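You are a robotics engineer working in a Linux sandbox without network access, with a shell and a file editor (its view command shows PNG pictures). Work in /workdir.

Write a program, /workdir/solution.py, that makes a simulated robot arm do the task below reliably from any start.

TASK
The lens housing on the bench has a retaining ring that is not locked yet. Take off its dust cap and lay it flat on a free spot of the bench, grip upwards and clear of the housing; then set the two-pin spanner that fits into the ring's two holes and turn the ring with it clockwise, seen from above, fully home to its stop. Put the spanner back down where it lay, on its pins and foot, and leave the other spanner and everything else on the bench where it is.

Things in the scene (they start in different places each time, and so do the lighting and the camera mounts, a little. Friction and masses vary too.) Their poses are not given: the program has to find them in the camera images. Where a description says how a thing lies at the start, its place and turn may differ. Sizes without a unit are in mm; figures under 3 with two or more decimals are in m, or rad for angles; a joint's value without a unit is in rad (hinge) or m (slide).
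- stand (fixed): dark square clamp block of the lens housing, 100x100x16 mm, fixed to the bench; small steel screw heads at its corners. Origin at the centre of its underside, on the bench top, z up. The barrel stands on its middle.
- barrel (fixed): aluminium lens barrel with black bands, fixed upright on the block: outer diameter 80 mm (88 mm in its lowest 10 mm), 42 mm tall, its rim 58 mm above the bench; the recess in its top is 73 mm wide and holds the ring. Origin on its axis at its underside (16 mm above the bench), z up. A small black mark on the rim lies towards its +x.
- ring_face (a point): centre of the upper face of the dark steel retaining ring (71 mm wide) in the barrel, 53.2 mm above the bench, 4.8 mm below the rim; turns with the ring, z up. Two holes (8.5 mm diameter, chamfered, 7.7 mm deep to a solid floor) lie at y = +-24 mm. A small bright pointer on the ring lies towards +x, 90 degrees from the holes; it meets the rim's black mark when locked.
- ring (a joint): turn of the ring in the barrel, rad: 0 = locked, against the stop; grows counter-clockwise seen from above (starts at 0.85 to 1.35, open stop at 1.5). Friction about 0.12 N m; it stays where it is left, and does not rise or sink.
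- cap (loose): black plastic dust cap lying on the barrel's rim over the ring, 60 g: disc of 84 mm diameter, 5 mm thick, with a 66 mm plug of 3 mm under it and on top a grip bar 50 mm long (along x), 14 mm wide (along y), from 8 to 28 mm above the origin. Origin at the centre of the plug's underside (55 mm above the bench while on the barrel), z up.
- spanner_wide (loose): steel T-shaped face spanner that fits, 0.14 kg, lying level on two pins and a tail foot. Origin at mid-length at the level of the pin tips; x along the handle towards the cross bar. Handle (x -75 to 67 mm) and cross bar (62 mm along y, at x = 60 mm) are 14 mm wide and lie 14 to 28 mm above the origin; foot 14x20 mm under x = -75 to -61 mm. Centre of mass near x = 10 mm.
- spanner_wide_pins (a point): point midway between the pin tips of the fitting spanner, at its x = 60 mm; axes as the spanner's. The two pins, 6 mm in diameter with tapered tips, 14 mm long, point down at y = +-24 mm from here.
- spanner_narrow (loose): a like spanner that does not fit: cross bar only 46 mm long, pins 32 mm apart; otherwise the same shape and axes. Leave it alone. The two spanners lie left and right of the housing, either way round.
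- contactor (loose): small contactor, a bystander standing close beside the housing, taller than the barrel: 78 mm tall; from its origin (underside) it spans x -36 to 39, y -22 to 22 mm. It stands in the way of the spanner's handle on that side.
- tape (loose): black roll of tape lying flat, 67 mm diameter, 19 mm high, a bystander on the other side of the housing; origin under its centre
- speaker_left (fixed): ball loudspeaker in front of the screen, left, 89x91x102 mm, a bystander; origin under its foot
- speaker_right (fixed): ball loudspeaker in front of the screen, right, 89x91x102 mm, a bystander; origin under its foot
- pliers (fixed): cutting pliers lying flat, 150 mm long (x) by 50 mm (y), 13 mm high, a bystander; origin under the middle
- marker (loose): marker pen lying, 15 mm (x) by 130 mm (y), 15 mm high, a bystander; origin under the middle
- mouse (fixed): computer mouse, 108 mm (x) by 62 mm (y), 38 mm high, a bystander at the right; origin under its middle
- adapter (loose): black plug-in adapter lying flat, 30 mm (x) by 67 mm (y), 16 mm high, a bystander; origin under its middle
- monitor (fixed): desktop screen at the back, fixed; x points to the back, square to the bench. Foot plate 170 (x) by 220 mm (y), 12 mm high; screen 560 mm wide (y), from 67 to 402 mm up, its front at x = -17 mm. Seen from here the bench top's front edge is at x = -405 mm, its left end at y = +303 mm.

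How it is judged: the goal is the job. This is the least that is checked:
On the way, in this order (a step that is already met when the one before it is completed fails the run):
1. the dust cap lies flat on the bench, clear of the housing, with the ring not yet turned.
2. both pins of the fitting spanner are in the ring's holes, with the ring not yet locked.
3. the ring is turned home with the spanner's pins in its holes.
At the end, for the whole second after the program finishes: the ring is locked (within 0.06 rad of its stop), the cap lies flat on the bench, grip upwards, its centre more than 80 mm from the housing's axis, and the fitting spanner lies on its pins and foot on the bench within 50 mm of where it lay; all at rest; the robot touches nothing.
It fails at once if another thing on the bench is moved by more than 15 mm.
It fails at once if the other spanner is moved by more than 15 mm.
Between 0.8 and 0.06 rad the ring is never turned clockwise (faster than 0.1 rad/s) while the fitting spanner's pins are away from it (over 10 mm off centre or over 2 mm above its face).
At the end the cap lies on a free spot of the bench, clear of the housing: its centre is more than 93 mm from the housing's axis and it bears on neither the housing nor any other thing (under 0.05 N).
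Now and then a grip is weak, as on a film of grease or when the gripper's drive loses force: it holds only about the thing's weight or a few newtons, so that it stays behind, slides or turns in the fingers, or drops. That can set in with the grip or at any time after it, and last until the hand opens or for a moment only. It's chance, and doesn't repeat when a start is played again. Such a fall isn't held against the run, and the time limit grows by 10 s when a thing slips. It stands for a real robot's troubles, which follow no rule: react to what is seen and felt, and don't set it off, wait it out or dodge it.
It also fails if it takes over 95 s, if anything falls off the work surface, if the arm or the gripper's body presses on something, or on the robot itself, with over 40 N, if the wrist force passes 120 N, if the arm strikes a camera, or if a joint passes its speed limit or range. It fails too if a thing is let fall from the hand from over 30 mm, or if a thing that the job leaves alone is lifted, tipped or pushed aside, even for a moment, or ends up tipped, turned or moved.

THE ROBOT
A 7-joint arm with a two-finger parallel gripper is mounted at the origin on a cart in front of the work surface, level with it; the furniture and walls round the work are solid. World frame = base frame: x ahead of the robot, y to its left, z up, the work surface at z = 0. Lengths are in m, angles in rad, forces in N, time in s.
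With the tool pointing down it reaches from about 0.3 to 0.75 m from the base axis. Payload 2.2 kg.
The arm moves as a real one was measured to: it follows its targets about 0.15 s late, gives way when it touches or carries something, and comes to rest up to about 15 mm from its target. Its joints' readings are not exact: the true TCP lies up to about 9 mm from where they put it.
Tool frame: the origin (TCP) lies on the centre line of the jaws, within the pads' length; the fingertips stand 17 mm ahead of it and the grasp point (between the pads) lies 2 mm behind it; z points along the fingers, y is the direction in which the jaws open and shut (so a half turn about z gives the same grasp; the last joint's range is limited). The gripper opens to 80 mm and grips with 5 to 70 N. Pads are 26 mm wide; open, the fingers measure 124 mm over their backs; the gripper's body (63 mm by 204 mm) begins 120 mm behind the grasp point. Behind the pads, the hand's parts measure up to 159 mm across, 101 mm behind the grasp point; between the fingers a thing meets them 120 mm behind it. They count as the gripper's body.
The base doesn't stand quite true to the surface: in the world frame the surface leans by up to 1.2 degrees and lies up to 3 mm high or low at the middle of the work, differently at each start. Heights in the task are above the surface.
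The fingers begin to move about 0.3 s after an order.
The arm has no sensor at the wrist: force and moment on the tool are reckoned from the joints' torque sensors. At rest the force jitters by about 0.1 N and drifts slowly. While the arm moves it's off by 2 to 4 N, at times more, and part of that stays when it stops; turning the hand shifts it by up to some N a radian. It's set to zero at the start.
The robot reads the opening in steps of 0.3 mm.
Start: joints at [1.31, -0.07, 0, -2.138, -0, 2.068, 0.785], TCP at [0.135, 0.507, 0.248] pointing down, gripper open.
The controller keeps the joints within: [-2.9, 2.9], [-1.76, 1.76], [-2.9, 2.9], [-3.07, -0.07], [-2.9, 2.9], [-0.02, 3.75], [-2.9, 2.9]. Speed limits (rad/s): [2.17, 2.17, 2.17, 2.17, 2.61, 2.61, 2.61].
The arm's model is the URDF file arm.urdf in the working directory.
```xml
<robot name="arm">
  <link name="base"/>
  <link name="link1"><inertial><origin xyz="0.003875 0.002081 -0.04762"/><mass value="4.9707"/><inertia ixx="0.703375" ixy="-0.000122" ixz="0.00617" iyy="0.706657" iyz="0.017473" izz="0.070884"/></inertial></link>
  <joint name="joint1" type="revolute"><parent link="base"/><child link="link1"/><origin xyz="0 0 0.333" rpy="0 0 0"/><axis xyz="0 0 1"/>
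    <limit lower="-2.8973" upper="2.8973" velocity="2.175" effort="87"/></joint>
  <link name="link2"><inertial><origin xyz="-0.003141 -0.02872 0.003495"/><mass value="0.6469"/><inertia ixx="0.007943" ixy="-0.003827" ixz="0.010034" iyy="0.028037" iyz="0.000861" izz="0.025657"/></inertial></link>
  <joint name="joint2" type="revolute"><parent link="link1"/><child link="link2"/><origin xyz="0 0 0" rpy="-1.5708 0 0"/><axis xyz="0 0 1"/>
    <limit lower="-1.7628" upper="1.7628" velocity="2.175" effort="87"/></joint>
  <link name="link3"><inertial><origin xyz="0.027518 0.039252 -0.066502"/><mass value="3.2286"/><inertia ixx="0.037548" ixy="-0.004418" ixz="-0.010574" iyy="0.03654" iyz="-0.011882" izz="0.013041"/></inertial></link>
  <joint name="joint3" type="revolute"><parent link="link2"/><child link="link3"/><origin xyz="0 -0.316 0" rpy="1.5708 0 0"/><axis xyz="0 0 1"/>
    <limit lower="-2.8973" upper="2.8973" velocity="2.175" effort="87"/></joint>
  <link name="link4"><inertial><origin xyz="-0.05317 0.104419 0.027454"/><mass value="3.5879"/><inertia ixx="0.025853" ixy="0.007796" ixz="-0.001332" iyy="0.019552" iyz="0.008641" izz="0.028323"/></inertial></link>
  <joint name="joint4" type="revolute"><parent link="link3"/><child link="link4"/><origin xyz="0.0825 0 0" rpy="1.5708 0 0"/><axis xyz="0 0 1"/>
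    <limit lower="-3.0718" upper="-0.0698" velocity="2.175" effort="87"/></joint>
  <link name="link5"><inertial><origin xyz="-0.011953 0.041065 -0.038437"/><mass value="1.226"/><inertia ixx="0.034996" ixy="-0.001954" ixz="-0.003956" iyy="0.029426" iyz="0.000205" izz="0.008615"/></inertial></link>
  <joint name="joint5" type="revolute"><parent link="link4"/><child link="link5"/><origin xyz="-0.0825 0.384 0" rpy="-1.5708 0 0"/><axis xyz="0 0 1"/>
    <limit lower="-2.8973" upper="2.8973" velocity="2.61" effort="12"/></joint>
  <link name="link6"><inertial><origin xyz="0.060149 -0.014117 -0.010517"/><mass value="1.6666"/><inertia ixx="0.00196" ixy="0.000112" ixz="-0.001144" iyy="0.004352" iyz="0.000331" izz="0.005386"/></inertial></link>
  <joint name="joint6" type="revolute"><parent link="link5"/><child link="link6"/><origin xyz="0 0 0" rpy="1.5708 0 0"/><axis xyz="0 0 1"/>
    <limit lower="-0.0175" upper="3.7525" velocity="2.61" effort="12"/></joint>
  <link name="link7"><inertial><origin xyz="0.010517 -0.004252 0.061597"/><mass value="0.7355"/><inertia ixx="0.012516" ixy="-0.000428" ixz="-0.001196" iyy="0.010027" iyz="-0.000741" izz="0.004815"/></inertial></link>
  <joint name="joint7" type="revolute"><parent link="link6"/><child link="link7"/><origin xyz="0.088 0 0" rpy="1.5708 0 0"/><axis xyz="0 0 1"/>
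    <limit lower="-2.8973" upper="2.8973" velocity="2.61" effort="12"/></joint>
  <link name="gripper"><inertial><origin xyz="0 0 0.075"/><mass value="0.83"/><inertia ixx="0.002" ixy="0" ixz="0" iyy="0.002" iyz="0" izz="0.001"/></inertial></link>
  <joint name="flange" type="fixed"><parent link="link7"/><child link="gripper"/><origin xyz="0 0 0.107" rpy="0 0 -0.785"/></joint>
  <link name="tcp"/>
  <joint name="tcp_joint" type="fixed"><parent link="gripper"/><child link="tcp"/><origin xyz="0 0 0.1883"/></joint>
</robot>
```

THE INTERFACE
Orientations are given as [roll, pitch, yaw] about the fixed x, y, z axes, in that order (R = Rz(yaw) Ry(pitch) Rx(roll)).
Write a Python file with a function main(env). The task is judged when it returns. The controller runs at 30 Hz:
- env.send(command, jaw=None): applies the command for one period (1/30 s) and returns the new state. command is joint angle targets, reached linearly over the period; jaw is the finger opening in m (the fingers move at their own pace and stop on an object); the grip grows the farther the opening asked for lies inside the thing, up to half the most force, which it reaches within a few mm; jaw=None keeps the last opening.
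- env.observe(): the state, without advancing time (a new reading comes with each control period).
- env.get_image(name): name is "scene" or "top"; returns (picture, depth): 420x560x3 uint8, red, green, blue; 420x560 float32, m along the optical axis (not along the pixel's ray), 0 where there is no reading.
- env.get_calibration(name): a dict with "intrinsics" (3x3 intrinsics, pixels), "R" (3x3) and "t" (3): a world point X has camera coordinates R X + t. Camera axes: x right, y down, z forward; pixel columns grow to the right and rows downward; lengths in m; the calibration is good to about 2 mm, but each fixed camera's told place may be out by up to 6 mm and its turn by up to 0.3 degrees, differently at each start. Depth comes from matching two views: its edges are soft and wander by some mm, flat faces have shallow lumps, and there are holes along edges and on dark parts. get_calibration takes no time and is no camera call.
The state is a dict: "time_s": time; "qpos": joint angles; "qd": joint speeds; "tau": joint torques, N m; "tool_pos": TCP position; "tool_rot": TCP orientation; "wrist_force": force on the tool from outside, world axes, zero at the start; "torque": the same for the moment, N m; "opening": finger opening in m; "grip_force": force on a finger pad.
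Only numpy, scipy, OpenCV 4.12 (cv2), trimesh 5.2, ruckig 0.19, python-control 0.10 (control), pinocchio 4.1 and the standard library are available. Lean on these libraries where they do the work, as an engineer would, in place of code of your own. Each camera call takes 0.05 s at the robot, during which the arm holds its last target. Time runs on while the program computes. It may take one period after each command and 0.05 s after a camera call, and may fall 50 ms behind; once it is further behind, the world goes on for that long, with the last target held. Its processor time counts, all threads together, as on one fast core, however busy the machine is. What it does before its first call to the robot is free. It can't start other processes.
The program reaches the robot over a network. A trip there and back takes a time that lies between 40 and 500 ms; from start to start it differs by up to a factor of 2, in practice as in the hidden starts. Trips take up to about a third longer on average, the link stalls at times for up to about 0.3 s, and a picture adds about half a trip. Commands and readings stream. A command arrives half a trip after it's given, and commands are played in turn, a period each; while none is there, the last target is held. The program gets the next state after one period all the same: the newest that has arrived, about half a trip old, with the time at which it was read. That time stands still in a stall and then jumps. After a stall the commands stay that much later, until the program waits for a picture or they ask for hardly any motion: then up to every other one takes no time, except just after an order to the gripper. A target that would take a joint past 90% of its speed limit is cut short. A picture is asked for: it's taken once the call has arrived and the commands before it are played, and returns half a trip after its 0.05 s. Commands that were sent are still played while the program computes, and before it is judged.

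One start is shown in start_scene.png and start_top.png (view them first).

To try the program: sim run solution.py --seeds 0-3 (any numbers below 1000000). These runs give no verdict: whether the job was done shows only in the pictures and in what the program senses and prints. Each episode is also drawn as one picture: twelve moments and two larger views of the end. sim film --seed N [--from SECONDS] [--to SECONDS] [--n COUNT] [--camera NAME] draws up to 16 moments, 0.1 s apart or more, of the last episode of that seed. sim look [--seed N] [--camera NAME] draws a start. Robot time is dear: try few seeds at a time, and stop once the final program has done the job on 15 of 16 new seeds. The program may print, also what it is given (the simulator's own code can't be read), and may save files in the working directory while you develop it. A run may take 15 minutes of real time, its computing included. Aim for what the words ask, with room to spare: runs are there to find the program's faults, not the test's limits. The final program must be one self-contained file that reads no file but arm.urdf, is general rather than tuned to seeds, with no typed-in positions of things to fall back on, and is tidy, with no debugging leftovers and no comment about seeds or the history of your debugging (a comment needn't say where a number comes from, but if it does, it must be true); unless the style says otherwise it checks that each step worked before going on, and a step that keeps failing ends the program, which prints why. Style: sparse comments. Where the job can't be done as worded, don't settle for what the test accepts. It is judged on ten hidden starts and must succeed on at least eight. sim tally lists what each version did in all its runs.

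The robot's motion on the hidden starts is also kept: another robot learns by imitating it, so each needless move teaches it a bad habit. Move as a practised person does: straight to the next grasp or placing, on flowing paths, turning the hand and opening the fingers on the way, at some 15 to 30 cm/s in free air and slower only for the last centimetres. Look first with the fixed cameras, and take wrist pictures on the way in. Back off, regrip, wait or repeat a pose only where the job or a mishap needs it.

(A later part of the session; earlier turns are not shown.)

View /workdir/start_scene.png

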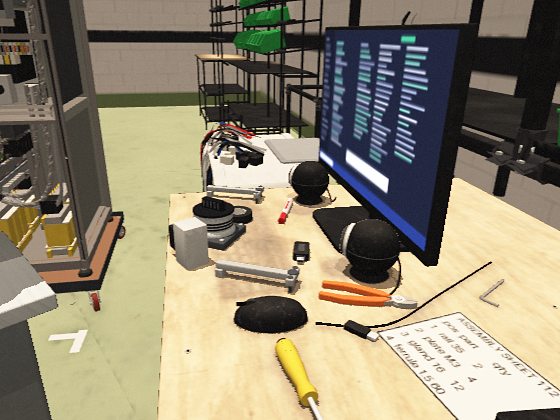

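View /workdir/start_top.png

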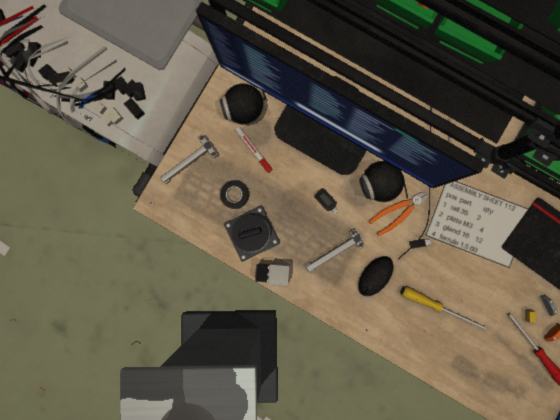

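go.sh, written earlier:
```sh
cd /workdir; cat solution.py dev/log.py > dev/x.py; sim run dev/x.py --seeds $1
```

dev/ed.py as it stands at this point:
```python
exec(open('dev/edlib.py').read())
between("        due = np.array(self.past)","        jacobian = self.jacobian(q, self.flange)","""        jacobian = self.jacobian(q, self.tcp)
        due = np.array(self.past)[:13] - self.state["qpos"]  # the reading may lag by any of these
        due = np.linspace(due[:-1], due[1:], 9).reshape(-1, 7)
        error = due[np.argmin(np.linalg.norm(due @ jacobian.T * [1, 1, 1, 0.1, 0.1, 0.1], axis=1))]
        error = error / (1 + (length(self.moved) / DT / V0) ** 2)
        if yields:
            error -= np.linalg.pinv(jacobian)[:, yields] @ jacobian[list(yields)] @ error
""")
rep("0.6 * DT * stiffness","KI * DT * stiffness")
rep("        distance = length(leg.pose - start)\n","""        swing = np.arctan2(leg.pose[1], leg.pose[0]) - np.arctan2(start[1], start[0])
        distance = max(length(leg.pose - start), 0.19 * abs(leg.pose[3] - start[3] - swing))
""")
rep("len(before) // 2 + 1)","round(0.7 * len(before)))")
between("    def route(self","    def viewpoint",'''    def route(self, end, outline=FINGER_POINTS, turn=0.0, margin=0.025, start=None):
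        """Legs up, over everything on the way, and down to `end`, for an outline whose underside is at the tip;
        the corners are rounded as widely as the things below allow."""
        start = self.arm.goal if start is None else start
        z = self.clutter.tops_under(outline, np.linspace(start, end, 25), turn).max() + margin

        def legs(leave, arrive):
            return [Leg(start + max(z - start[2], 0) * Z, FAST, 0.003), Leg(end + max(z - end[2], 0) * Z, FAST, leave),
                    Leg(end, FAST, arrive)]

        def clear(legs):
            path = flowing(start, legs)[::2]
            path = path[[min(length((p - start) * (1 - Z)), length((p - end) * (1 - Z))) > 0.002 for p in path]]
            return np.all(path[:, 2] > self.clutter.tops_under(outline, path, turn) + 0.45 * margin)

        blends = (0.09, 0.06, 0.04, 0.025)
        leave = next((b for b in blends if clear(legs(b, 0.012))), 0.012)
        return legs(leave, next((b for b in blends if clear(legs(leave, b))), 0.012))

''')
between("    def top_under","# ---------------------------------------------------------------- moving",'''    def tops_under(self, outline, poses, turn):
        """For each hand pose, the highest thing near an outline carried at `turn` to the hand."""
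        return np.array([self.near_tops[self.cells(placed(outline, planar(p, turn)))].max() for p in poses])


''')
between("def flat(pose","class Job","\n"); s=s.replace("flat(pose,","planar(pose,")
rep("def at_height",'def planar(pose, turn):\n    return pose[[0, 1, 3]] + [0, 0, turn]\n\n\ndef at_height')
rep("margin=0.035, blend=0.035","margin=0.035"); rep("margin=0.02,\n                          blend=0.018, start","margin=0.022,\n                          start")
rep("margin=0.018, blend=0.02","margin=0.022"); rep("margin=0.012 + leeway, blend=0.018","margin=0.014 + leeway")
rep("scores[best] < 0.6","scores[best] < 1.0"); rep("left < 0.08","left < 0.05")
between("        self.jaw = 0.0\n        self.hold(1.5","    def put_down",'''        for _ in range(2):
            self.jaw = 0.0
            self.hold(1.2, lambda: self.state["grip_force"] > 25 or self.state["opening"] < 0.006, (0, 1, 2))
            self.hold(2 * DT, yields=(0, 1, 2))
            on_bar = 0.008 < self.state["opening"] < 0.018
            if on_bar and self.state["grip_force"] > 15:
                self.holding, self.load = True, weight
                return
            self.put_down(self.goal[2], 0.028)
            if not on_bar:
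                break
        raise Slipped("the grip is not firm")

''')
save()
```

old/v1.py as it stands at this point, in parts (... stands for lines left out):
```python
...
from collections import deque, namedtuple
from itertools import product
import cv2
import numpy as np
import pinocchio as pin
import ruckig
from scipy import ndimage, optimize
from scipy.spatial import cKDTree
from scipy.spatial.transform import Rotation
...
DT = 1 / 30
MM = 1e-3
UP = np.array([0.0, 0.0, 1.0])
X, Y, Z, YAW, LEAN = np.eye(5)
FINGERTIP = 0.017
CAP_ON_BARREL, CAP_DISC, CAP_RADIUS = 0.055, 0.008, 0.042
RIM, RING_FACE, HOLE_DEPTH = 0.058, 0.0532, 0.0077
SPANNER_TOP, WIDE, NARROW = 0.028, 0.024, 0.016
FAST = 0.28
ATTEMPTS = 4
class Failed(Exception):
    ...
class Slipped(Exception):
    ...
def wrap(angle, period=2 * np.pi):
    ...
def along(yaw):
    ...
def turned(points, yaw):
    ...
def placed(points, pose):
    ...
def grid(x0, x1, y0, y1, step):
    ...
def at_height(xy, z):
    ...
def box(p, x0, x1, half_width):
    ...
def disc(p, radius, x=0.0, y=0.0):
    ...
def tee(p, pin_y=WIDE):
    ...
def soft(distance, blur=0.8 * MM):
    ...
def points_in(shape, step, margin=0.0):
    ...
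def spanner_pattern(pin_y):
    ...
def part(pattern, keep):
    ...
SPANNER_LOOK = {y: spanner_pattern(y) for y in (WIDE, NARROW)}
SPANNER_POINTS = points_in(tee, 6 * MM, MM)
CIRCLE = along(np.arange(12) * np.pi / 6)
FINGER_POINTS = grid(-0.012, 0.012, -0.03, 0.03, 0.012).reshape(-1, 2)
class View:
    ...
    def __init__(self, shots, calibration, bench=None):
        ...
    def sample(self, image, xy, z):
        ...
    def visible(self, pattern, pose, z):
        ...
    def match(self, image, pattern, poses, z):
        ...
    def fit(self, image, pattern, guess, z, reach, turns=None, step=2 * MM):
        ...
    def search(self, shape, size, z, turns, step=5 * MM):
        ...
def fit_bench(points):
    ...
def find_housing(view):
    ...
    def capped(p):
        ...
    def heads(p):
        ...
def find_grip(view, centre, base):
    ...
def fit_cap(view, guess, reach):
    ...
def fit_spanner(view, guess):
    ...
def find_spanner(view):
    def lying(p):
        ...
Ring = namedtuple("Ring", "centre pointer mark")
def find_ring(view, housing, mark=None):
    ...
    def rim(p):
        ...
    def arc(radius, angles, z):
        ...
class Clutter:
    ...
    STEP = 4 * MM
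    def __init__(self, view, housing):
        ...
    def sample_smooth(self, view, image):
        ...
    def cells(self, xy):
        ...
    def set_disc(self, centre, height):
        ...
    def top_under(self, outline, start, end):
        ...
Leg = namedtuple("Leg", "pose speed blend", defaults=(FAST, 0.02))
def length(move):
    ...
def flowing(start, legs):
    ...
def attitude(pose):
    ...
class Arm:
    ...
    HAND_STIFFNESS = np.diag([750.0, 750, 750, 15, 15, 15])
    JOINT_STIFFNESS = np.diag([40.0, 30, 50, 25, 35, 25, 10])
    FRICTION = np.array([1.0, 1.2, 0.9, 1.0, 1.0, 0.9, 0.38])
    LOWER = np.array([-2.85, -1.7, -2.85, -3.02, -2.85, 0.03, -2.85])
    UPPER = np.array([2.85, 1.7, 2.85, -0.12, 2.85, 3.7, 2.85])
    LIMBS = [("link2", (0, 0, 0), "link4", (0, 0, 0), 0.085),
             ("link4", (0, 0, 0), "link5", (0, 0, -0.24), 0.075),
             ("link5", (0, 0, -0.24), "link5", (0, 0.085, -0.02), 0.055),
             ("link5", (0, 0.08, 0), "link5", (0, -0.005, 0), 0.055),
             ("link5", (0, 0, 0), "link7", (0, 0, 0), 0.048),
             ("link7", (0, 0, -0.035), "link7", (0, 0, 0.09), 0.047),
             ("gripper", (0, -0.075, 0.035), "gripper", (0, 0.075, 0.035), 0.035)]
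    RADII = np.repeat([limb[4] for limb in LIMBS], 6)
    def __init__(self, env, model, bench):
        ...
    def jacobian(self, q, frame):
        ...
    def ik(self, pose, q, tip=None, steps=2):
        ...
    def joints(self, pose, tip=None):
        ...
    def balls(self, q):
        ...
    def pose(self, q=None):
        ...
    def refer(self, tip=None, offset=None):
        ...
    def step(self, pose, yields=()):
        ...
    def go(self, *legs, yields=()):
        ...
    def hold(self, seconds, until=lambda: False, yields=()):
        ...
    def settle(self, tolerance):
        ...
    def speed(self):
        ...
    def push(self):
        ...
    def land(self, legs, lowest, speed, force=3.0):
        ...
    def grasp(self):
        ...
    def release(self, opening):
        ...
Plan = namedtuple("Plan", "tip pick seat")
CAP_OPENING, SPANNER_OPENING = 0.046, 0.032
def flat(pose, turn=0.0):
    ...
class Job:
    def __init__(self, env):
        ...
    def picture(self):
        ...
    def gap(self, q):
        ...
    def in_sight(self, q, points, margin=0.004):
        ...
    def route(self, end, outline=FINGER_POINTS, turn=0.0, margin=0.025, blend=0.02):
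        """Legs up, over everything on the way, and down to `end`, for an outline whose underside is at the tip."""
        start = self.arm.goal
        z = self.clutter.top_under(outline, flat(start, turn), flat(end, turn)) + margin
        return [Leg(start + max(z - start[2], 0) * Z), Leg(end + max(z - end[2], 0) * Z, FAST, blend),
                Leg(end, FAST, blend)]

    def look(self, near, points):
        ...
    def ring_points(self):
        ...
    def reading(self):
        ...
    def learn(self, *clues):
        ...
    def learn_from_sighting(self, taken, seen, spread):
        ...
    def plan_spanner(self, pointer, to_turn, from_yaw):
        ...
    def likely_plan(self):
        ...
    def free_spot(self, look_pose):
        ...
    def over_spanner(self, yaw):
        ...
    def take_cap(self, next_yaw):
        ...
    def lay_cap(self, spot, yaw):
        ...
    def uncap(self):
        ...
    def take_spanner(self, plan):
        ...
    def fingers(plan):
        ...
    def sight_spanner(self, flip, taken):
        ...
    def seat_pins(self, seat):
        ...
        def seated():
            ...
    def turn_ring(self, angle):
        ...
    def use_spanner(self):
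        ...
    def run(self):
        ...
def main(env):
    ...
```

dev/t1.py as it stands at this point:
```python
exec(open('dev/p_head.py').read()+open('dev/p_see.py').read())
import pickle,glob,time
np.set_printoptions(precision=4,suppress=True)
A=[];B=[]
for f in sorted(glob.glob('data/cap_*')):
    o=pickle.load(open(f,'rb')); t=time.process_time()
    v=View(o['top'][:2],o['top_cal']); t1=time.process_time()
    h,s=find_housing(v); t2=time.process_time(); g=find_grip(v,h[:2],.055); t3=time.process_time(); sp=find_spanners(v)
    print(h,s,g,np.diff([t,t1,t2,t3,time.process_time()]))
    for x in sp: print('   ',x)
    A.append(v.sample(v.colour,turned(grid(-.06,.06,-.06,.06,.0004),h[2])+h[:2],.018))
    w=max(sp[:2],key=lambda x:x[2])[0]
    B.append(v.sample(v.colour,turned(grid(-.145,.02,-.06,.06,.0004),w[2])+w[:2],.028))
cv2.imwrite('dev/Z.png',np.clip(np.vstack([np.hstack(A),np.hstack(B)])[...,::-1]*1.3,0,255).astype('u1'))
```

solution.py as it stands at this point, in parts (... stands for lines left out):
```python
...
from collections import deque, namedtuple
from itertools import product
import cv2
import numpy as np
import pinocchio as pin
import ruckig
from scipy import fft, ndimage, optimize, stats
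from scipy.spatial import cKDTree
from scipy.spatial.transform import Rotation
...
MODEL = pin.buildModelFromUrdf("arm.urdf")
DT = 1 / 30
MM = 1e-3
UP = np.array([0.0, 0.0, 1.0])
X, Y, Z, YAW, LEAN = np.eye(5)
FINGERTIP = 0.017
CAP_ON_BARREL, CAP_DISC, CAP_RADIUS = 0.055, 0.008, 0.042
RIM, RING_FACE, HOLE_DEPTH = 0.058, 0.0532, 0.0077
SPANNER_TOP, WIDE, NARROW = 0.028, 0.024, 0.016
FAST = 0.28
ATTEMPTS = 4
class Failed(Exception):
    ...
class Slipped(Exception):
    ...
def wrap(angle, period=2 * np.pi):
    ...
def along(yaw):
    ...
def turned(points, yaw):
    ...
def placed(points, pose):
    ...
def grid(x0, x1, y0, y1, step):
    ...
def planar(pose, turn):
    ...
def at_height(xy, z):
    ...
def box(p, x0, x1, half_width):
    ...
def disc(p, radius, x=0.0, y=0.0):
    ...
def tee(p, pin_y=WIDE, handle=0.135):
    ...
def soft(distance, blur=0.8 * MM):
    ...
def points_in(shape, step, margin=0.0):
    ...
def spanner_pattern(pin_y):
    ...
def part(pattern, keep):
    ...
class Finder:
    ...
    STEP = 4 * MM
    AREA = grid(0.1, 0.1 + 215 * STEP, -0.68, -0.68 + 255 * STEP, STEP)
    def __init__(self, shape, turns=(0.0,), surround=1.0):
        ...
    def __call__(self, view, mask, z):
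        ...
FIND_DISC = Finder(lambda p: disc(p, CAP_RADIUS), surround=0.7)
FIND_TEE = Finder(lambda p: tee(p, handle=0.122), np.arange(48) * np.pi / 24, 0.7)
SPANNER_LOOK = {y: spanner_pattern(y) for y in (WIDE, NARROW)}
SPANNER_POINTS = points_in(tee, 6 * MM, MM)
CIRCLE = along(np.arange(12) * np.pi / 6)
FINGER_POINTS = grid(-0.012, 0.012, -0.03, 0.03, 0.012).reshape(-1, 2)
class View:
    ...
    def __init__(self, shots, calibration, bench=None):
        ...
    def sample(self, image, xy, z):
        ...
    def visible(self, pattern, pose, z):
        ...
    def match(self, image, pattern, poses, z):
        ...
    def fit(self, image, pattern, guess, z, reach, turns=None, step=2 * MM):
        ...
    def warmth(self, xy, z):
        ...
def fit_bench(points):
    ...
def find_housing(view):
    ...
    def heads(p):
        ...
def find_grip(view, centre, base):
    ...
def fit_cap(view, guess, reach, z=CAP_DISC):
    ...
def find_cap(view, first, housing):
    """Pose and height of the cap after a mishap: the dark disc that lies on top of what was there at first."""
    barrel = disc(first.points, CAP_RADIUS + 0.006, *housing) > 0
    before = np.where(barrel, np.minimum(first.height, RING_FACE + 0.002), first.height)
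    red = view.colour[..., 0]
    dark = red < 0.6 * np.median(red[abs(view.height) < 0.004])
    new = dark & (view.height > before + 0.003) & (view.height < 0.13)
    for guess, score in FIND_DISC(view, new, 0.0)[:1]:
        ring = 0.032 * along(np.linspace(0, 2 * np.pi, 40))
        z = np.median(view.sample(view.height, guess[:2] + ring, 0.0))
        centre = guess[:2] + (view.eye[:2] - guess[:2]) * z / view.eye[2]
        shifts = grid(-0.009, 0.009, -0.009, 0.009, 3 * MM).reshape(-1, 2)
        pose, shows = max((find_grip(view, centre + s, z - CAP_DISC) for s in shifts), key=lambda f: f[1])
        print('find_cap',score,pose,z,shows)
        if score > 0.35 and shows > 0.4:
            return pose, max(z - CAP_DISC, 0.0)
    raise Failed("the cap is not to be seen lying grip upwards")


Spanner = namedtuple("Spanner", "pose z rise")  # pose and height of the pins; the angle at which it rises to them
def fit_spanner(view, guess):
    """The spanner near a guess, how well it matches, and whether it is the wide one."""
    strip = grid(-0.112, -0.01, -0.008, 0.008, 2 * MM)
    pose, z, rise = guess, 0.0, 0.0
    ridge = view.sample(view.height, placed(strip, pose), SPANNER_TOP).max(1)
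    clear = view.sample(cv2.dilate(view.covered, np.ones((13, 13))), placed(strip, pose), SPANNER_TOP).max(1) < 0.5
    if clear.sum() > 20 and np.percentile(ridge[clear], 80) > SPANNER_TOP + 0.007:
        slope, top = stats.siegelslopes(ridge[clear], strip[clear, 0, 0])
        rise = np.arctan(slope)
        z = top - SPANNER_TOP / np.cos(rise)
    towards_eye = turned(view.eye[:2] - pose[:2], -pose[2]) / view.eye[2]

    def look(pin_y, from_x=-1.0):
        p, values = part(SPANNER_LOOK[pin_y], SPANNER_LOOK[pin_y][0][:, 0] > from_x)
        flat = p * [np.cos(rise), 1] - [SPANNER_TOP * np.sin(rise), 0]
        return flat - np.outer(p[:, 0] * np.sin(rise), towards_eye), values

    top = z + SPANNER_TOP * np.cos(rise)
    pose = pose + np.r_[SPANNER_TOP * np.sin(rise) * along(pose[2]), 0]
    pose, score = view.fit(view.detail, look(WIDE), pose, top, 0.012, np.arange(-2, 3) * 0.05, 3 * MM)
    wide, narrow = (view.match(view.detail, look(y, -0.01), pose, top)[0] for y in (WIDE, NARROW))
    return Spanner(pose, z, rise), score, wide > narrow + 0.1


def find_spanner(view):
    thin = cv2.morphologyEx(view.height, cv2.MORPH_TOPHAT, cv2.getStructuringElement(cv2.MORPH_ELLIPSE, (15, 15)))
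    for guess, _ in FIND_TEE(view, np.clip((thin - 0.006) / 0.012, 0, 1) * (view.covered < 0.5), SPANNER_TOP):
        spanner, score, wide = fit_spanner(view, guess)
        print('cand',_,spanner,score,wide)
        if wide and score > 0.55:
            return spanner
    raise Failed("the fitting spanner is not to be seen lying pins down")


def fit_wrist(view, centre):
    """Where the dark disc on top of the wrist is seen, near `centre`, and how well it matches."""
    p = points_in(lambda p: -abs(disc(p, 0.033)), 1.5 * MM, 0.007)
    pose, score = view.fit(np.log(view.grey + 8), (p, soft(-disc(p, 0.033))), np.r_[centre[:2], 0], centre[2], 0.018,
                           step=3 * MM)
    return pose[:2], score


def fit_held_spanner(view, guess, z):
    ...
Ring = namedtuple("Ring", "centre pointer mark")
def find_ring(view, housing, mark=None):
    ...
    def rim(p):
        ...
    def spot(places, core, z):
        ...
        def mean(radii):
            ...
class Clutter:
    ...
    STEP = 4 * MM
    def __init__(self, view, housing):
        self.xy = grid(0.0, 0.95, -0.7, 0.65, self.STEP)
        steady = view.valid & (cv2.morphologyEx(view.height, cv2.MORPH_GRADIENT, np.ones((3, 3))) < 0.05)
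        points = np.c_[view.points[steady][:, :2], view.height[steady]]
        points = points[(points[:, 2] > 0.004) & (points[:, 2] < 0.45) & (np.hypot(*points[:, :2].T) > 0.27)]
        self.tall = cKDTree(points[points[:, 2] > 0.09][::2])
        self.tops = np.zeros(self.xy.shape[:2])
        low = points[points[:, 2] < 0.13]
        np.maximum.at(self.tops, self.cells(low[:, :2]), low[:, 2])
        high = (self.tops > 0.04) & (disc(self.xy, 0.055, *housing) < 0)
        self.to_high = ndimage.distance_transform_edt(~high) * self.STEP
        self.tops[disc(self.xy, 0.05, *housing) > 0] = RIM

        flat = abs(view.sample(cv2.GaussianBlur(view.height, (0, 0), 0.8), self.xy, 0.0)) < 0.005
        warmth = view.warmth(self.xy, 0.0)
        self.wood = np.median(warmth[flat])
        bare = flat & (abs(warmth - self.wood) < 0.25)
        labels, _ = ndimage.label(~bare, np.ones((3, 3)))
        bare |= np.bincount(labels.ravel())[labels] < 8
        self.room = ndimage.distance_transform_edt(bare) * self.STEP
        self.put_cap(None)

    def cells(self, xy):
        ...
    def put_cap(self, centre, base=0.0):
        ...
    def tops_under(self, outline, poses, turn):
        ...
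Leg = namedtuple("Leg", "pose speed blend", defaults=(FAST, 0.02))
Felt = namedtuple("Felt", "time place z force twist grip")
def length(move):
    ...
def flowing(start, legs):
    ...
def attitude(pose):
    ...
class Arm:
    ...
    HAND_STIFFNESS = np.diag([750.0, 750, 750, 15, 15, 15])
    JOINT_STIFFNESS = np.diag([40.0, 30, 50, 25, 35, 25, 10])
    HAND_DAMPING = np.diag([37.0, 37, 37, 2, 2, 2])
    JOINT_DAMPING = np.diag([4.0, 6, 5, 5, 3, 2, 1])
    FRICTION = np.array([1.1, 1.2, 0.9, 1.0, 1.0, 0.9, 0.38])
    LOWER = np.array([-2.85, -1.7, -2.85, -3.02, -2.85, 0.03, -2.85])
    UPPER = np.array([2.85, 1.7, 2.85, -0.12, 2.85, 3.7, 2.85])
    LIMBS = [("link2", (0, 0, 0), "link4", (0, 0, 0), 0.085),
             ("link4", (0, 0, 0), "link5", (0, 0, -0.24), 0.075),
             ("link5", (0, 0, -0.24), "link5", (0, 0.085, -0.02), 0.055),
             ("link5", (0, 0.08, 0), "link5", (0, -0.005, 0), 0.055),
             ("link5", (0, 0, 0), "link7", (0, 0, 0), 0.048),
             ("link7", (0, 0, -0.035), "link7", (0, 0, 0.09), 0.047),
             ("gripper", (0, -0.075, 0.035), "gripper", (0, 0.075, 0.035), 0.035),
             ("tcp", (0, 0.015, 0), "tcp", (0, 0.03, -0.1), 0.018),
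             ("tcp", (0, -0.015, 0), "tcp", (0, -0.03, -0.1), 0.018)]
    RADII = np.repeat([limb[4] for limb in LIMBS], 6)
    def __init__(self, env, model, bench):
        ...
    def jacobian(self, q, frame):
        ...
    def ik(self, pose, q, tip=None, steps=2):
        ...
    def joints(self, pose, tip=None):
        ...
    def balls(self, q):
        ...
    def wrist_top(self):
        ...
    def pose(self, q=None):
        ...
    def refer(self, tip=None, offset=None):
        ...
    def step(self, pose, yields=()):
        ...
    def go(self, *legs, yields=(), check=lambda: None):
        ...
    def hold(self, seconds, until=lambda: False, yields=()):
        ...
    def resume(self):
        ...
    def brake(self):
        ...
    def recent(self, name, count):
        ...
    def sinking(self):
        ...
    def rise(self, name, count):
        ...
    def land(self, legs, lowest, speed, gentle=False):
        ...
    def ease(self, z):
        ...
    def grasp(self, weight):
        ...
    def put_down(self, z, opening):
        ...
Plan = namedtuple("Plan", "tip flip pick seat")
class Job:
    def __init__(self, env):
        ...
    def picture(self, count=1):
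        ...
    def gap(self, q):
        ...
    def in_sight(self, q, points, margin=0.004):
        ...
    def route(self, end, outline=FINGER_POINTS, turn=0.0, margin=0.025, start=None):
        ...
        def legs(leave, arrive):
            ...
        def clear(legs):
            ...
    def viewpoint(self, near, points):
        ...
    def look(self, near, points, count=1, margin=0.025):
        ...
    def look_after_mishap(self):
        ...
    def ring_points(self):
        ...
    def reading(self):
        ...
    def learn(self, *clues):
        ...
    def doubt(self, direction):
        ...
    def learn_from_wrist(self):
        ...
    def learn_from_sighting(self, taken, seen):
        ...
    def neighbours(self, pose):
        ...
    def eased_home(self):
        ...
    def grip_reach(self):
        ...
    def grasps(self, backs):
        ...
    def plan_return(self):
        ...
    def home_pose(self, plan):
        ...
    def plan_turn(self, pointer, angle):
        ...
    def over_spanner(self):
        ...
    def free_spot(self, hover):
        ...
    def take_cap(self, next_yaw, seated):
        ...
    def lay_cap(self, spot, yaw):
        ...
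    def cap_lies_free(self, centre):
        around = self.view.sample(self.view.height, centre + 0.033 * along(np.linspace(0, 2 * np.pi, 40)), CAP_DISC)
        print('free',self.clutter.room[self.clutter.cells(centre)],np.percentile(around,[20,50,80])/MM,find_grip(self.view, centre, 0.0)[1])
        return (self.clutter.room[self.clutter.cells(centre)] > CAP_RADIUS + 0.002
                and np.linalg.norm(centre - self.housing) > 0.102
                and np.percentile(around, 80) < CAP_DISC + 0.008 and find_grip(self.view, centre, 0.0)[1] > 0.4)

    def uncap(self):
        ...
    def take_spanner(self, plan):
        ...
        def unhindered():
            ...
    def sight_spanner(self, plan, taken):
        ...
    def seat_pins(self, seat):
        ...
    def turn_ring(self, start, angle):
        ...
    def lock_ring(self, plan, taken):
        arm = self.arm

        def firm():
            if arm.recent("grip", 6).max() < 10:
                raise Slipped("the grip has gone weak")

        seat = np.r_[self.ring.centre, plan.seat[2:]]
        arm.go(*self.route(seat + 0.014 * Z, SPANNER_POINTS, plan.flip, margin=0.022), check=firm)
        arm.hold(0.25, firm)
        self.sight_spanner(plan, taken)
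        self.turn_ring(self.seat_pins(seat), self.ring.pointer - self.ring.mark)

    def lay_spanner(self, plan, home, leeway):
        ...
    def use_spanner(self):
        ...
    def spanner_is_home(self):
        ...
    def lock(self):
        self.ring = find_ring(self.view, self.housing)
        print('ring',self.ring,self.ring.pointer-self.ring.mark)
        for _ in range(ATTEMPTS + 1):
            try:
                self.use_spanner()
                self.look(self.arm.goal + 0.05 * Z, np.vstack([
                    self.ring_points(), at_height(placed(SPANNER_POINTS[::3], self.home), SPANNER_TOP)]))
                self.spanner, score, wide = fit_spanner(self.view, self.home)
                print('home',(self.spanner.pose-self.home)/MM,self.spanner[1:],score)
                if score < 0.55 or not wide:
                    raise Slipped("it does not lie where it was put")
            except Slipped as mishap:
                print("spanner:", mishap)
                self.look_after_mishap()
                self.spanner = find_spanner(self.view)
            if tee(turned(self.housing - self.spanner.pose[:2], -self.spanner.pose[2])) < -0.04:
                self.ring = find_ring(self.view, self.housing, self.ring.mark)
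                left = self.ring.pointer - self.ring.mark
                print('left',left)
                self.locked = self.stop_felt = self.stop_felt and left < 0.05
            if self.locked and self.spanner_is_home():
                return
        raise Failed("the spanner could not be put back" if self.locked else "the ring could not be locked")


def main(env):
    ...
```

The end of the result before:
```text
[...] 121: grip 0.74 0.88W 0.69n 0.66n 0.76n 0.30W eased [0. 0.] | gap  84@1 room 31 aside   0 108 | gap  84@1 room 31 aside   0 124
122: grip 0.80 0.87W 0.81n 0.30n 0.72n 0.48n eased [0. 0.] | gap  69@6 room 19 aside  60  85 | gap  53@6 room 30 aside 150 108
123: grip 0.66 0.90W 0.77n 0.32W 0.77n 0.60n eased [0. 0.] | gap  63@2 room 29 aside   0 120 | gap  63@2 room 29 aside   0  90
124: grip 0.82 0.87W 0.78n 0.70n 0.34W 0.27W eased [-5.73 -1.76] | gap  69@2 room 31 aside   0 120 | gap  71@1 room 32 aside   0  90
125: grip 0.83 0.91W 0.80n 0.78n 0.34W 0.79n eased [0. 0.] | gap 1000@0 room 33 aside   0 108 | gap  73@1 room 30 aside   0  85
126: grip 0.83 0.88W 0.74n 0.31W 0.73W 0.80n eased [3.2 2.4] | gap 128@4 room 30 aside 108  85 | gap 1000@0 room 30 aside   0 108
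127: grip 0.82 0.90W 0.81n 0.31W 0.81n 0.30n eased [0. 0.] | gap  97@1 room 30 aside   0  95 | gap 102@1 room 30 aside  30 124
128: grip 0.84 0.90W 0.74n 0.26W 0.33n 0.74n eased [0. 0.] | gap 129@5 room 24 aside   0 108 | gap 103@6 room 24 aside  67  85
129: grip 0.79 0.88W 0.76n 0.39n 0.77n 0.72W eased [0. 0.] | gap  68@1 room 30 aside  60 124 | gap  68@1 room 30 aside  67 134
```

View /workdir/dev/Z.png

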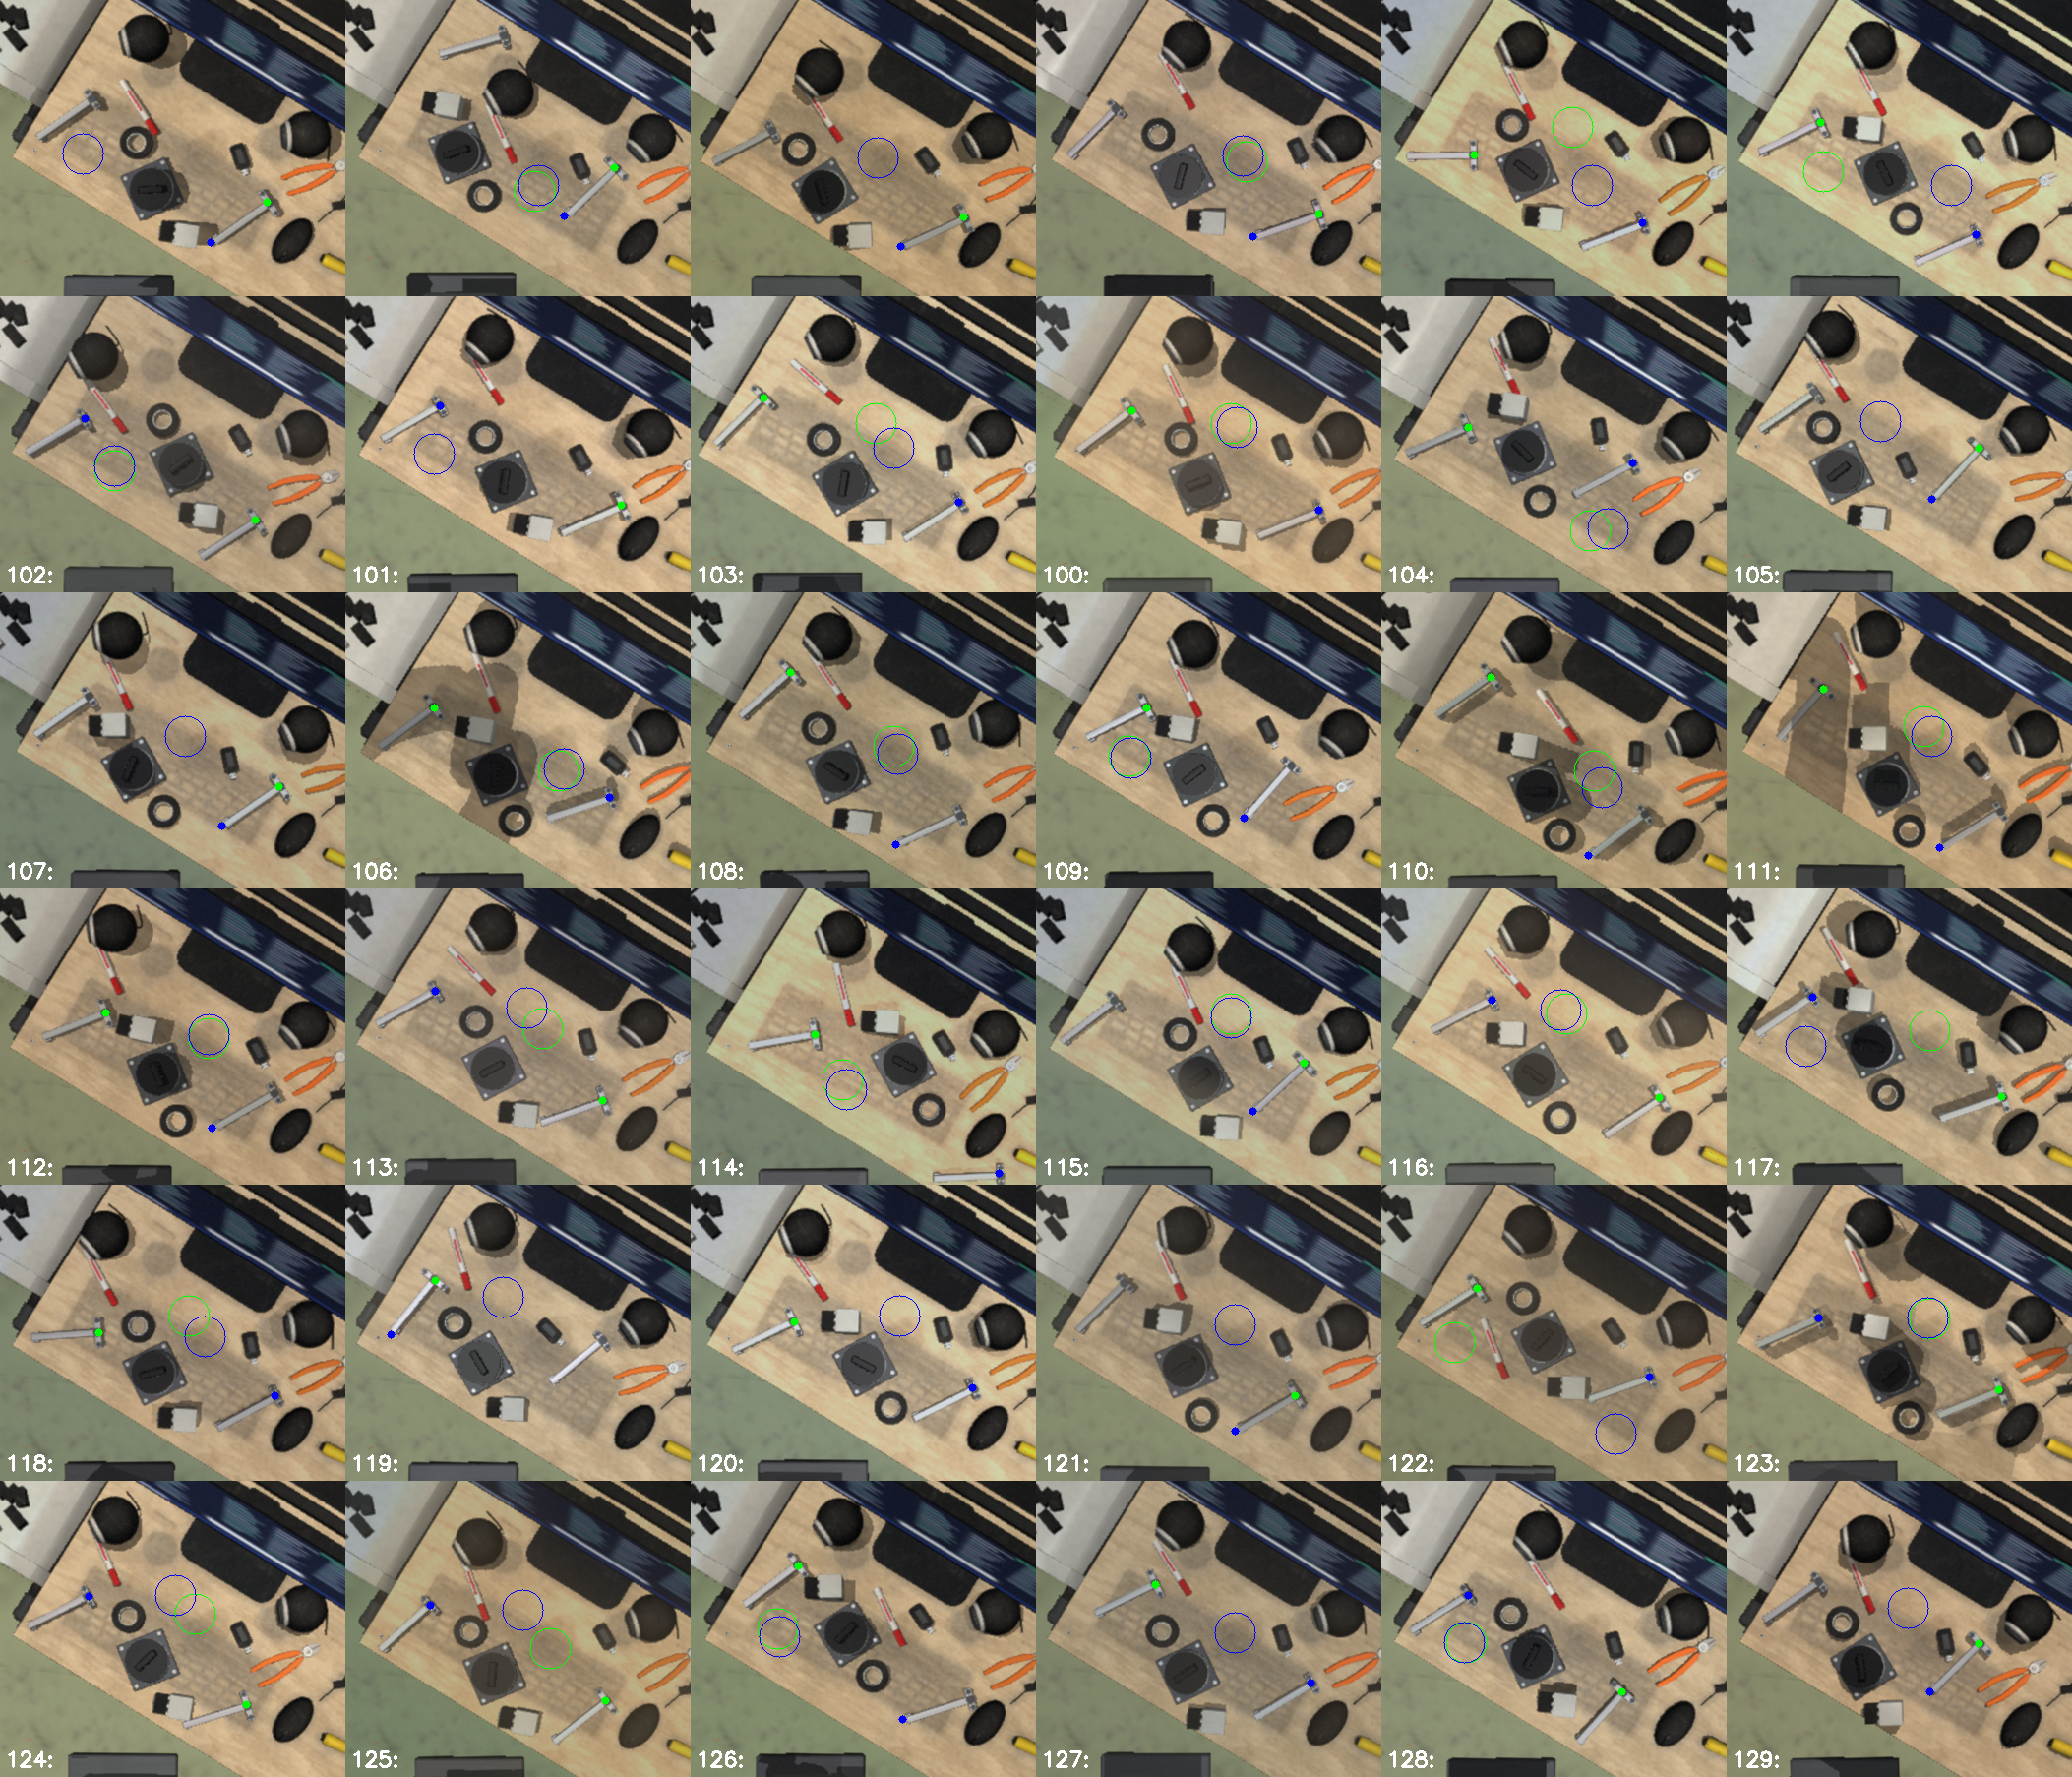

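```bash
cd /workdir; cat > dev/ed.py <<'E'
exec(open('dev/edlib.py').read())
rep("    return Spanner(pose, z, rise), score, wide > narrow + 0.1","    return Spanner(pose, z, rise), min(score, wide) if wide > narrow + 0.1 else 0.0")
rep('"""The spanner near a guess, how well it matches, and whether it is the wide one."""','"""The spanner near a guess, and how well it matches the wide one."""')
between("    for guess, _ in FIND_TEE","def fit_wrist",'''    best, best_score = None, 0.5
    for guess, _ in FIND_TEE(view, np.clip((thin - 0.006) / 0.012, 0, 1) * (view.covered < 0.5), SPANNER_TOP):
        spanner, score = fit_spanner(view, guess)
        print('cand',round(score,2),spanner)
        if score > best_score:
            best, best_score = spanner, score
        if best_score > 0.75:
            break
    if best is None:
        raise Failed("the fitting spanner is not to be seen lying pins down")
    return best


''')
rep("self.spanner, score, wide = fit","self.spanner, score = fit"); rep("score < 0.55 or not wide","score < 0.5")
rep("cKDTree(points[points[:, 2] > 0.09][::2])","cKDTree(points[(points[:, 2] > 0.06) & (disc(points, 0.055, *housing) < 0)][::2])")
rep("Leg(start + max(z - start[2], 0) * Z, FAST, 0.003)","Leg(start + max(z - start[2], 0) * Z)")
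rep("""        arm.go(*self.route(seat + 0.014 * Z, SPANNER_POINTS, plan.flip, margin=0.022), check=firm)""",
"""        aside = self.home[:2] - self.lay[:2] if self.spanner.pose is self.lay else np.zeros(2)
        freed = arm.goal + np.r_[aside, np.linalg.norm(aside), 0, 0]
        arm.go(Leg(freed), *self.route(seat + 0.014 * Z, SPANNER_POINTS, plan.flip, 0.022, freed), check=firm)""")
rep("0.0)[1] > 0.4)","0.0)[1] > 0.35)"); rep("shows > 0.4","shows > 0.35")
save()
E
python dev/ed.py; cat > dev/t15.py <<'E'
import sys; sys.path[:0]=['.','dev']
from solution import *
import pickle,glob
for f in sorted(glob.glob('data/cap_*')):
    o=pickle.load(open(f,'rb')); v=View(o['top'][:2],o['top_cal'])
    thin = cv2.morphologyEx(v.height, cv2.MORPH_TOPHAT, cv2.getStructuringElement(cv2.MORPH_ELLIPSE, (15, 15)))
    print(np.round(sorted([fit_spanner(v,g)[1] for g,_ in FIND_TEE(v, np.clip((thin - 0.006) / 0.012, 0, 1) * (v.covered < 0.5), SPANNER_TOP)])[::-1][:2],2),end='')
E
python dev/t15.py; echo; F='^    \(cand\|free\|the cap\|plan\|cap \[\|offset\|ring\|mark\)\|drawn\|printed'
sh dev/go.sh 106,109,111,124,104,20 | grep -v "$F"
```

```text
[0.91 0.15][0.8  0.32][0.71 0.31][0.74 0.26][0.86 0.34][0.87 0.29][0.83 0.  ][0.82 0.08][0.82 0.32][0.84 0.3 ][0.82 0.32][0.72 0.18][0.85 0.3 ][0.8  0.13][0.85 0.27][0.85 0.29][0.82 0.  ][0.67 0.13][0.86 0.35][0.83 0.16][0.87 0.3 ][0.74 0.27][0.76 0.32][0.82 0.32][0.83 0.33][0.83 0.3 ][0.84 0.33][0.88 0.3 ][0.83 0.25][0.87 0.28][0.83 0.31][0.87 0.31][0.8  0.31][0.85 0.3 ][0.87 0.35][0.82 0.2 ]
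seed 106: ran (31.98 s, 1.36 s of it while the program computed)
  peaks (forces smoothed over 0.04 s; joint_speed as a share of its limit): {'wrist_N': 17.73, 'joint_speed': 0.55}
    eased [0. 0. 0.]
    cap down at -0.1 mm
    wrist [-1.08 -7.43] 0.870789647102356
    clue [np.float64(-0.8), np.float64(0.2)]
    picked [ 0.09  0.55 -0.91 -2.   -0.24] 0.05979179028730365
    held 660 False 0.7 7.266324809629299 [10.27  5.6 ]
    clue [np.float64(-1.9), np.float64(-2.0)]
    contact [ 1.12  0.04 -1.94  4.06 -0.58]
    found 1.5333333333333332 0.7333333333333333 [ 0.66 -1.36 -6.57 -0.28 -0.73]
    stop 0.13221185607846908 0.24709493181013897 0.1705893874168396 [   -0.57    -0.63     1.42 -1362.21     0.05]
    down [-1.35 -1.1  -0.17 -4.61  1.11]
    home [-2.81 -1.59 -8.38] (0.0, 0.0) 0.81224656
    left 1.6653345369377348e-16
    the ring is locked and the spanner is back
    data/run_219015549.pkl
seed 109: ran (30.86 s, 1.85 s of it while the program computed)
  peaks (forces smoothed over 0.04 s; joint_speed as a share of its limit): {'wrist_N': 17.09, 'joint_speed': 0.76}
    eased [0.84 7.16 0.  ]
    cap down at 0.7 mm
    wrist [-2.92 -9.96] 0.8595268130302429
    clue [np.float64(1.0), np.float64(0.1)]
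    picked [ 1.02 -0.   -1.03  0.32 -0.11] 0.05704808886416802
    held 996 True 0.63 -1.8086935832383466 [8.95 2.47]
    clue [np.float64(-0.8), np.float64(-1.7)]
    contact [  0.     0.1  -11.33   0.95  -0.13]
    found 0.0 0.0 [  0.     0.1  -11.33   0.95  -0.13]
    stop 0.08838221373787425 0.1412604646437023 0.17729490995407104 [    1.76    -1.26     0.67 -1008.38    -0.66]
    down [-2.12 -0.36 -0.2  -2.25  3.64]
    home [ 0.29 -1.27  0.12] (0.0, 0.0) 0.8693603277206421
    left -0.00799999999999984
    the ring is locked and the spanner is back
    data/run_219013569.pkl
seed 111: ran (30.14 s, 1.54 s of it while the program computed)
  peaks (forces smoothed over 0.04 s; joint_speed as a share of its limit): {'wrist_N': 15.11, 'joint_speed': 0.56}
    eased [0. 0. 0.]
    cap down at -0.2 mm
    wrist [ 2.47 -7.22] 0.8656819462776184
    clue [np.float64(-1.3), np.float64(-0.3)]
    picked [ 0.35  0.04 -0.38 -0.13 -0.26] 0.05835035339116691
    held 1084 True 0.74 -0.7293560036711055 [-0.39  0.61]
    clue [np.float64(-0.2), np.float64(0.1)]
    contact [ 0.9   0.16 -9.87  2.83 -4.05]
    found 0.0 0.0 [ 0.9   0.16 -9.87  2.83 -4.05]
    stop 0.08482946727204999 0.302802172170101 0.19966498017311096 [    4.21     2.7      0.63 -1244.83    -0.83]
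    down [-0.42 -0.78  0.02  0.09 -1.9 ]
    home [ 0.26 -1.38 -1.53] (0.0, 0.0) 0.70800346
    left 0.0
    the ring is locked and the spanner is back
    data/run_219009266.pkl
seed 124: ran (28.62 s, 1.29 s of it while the program computed)
  peaks (forces smoothed over 0.04 s; joint_speed as a share of its limit): {'wrist_N': 11.56, 'joint_speed': 0.51}
    eased [-5.73 -1.76  0.  ]
    cap down at -0.6 mm
    wrist [ 9.07 -0.1 ] 0.8965879678726196
    clue [np.float64(0.4), np.float64(-0.1)]
    picked [ 1.78 -0.98  0.4   0.65  3.97] -0.058654698427777804
    held 1034 True 0.77 1.0795616243038653 [-1.26  2.59]
    clue [np.float64(0.9), np.float64(0.1)]
    contact [  0.    -0.21 -10.4    2.54   2.11]
    found 0.0 0.0 [  0.    -0.21 -10.4    2.54   2.11]
    stop 0.0944489356674385 0.2578817489798475 0.18482789397239685 [    3.4      0.91     1.73 -1274.45     0.64]
    down [ 0.18  0.34 -0.14  1.03  3.32]
    home [3.92 0.59 4.8 ] (0.0, 0.0) 0.8576634
    left 0.0
    the ring is locked and the spanner is back
    data/run_219010565.pkl
seed 104: ran (28.22 s, 0.22 s of it while the program computed)
  peaks (forces smoothed over 0.04 s; joint_speed as a share of its limit): {'wrist_N': 15.21, 'joint_speed': 0.55}
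    eased [0. 0. 0.]
    cap down at -1.2 mm
    wrist [-5.77 -2.13] 0.8890430927276611
    clue [np.float64(-0.9), np.float64(1.4)]
    picked [ 0.39  0.14 -1.62 -1.16  0.17] 0.05765904493561743
    held 910 True 0.72 1.0324869506858763 [-0.38  0.83]
    clue [np.float64(-0.3), np.float64(0.1)]
    contact [ 0.21 -0.29 -8.81  0.59 -3.22]
    found 0.0 0.0 [ 0.21 -0.29 -8.81  0.59 -3.22]
    stop 0.08599804730877558 0.2652566846902649 0.16403988003730774 [    4.22     2.56     0.47 -1076.       0.35]
    down [-0.25 -0.49 -0.21  3.41  0.73]
    home [-3.69 -1.77  1.76] (0.0, 0.0) 0.812833309173584
    left -0.008000000000000007
    the ring is locked and the spanner is back
    data/run_219049289.pkl
seed 20: ran (28.67 s, 0.18 s of it while the program computed)
  peaks (forces smoothed over 0.04 s; joint_speed as a share of its limit): {'wrist_N': 15.34, 'joint_speed': 0.57}
    eased [0. 0. 0.]
    cap down at -0.1 mm
    wrist [-2.84 -6.63] 0.8741373419761658
    clue [np.float64(1.1), np.float64(-1.1)]
    picked [ 0.4   0.18 -1.27  0.57  0.55] -0.057926024866624876
    held 1071 True 0.82 0.2938122557573919 [ 1.48 -1.44]
    clue [np.float64(-0.6), np.float64(0.5)]
    contact [  0.98   0.05 -10.19   0.11   2.74]
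    found 0.0 0.0 [  0.98   0.05 -10.19   0.11   2.74]
    stop 0.08353397797051887 0.6194803334463381 0.3001691401004791 [   -0.86     1.47     1.1  -1203.53     3.88]
    down [ 0.26 -0.2  -0.08 -0.63  0.11]
    home [-1.34 -1.57 -0.25] (0.0, 0.0) 0.804033
    left 0.008000000000000007
    the ring is locked and the spanner is back
    data/run_219050993.pkl
6 run
```

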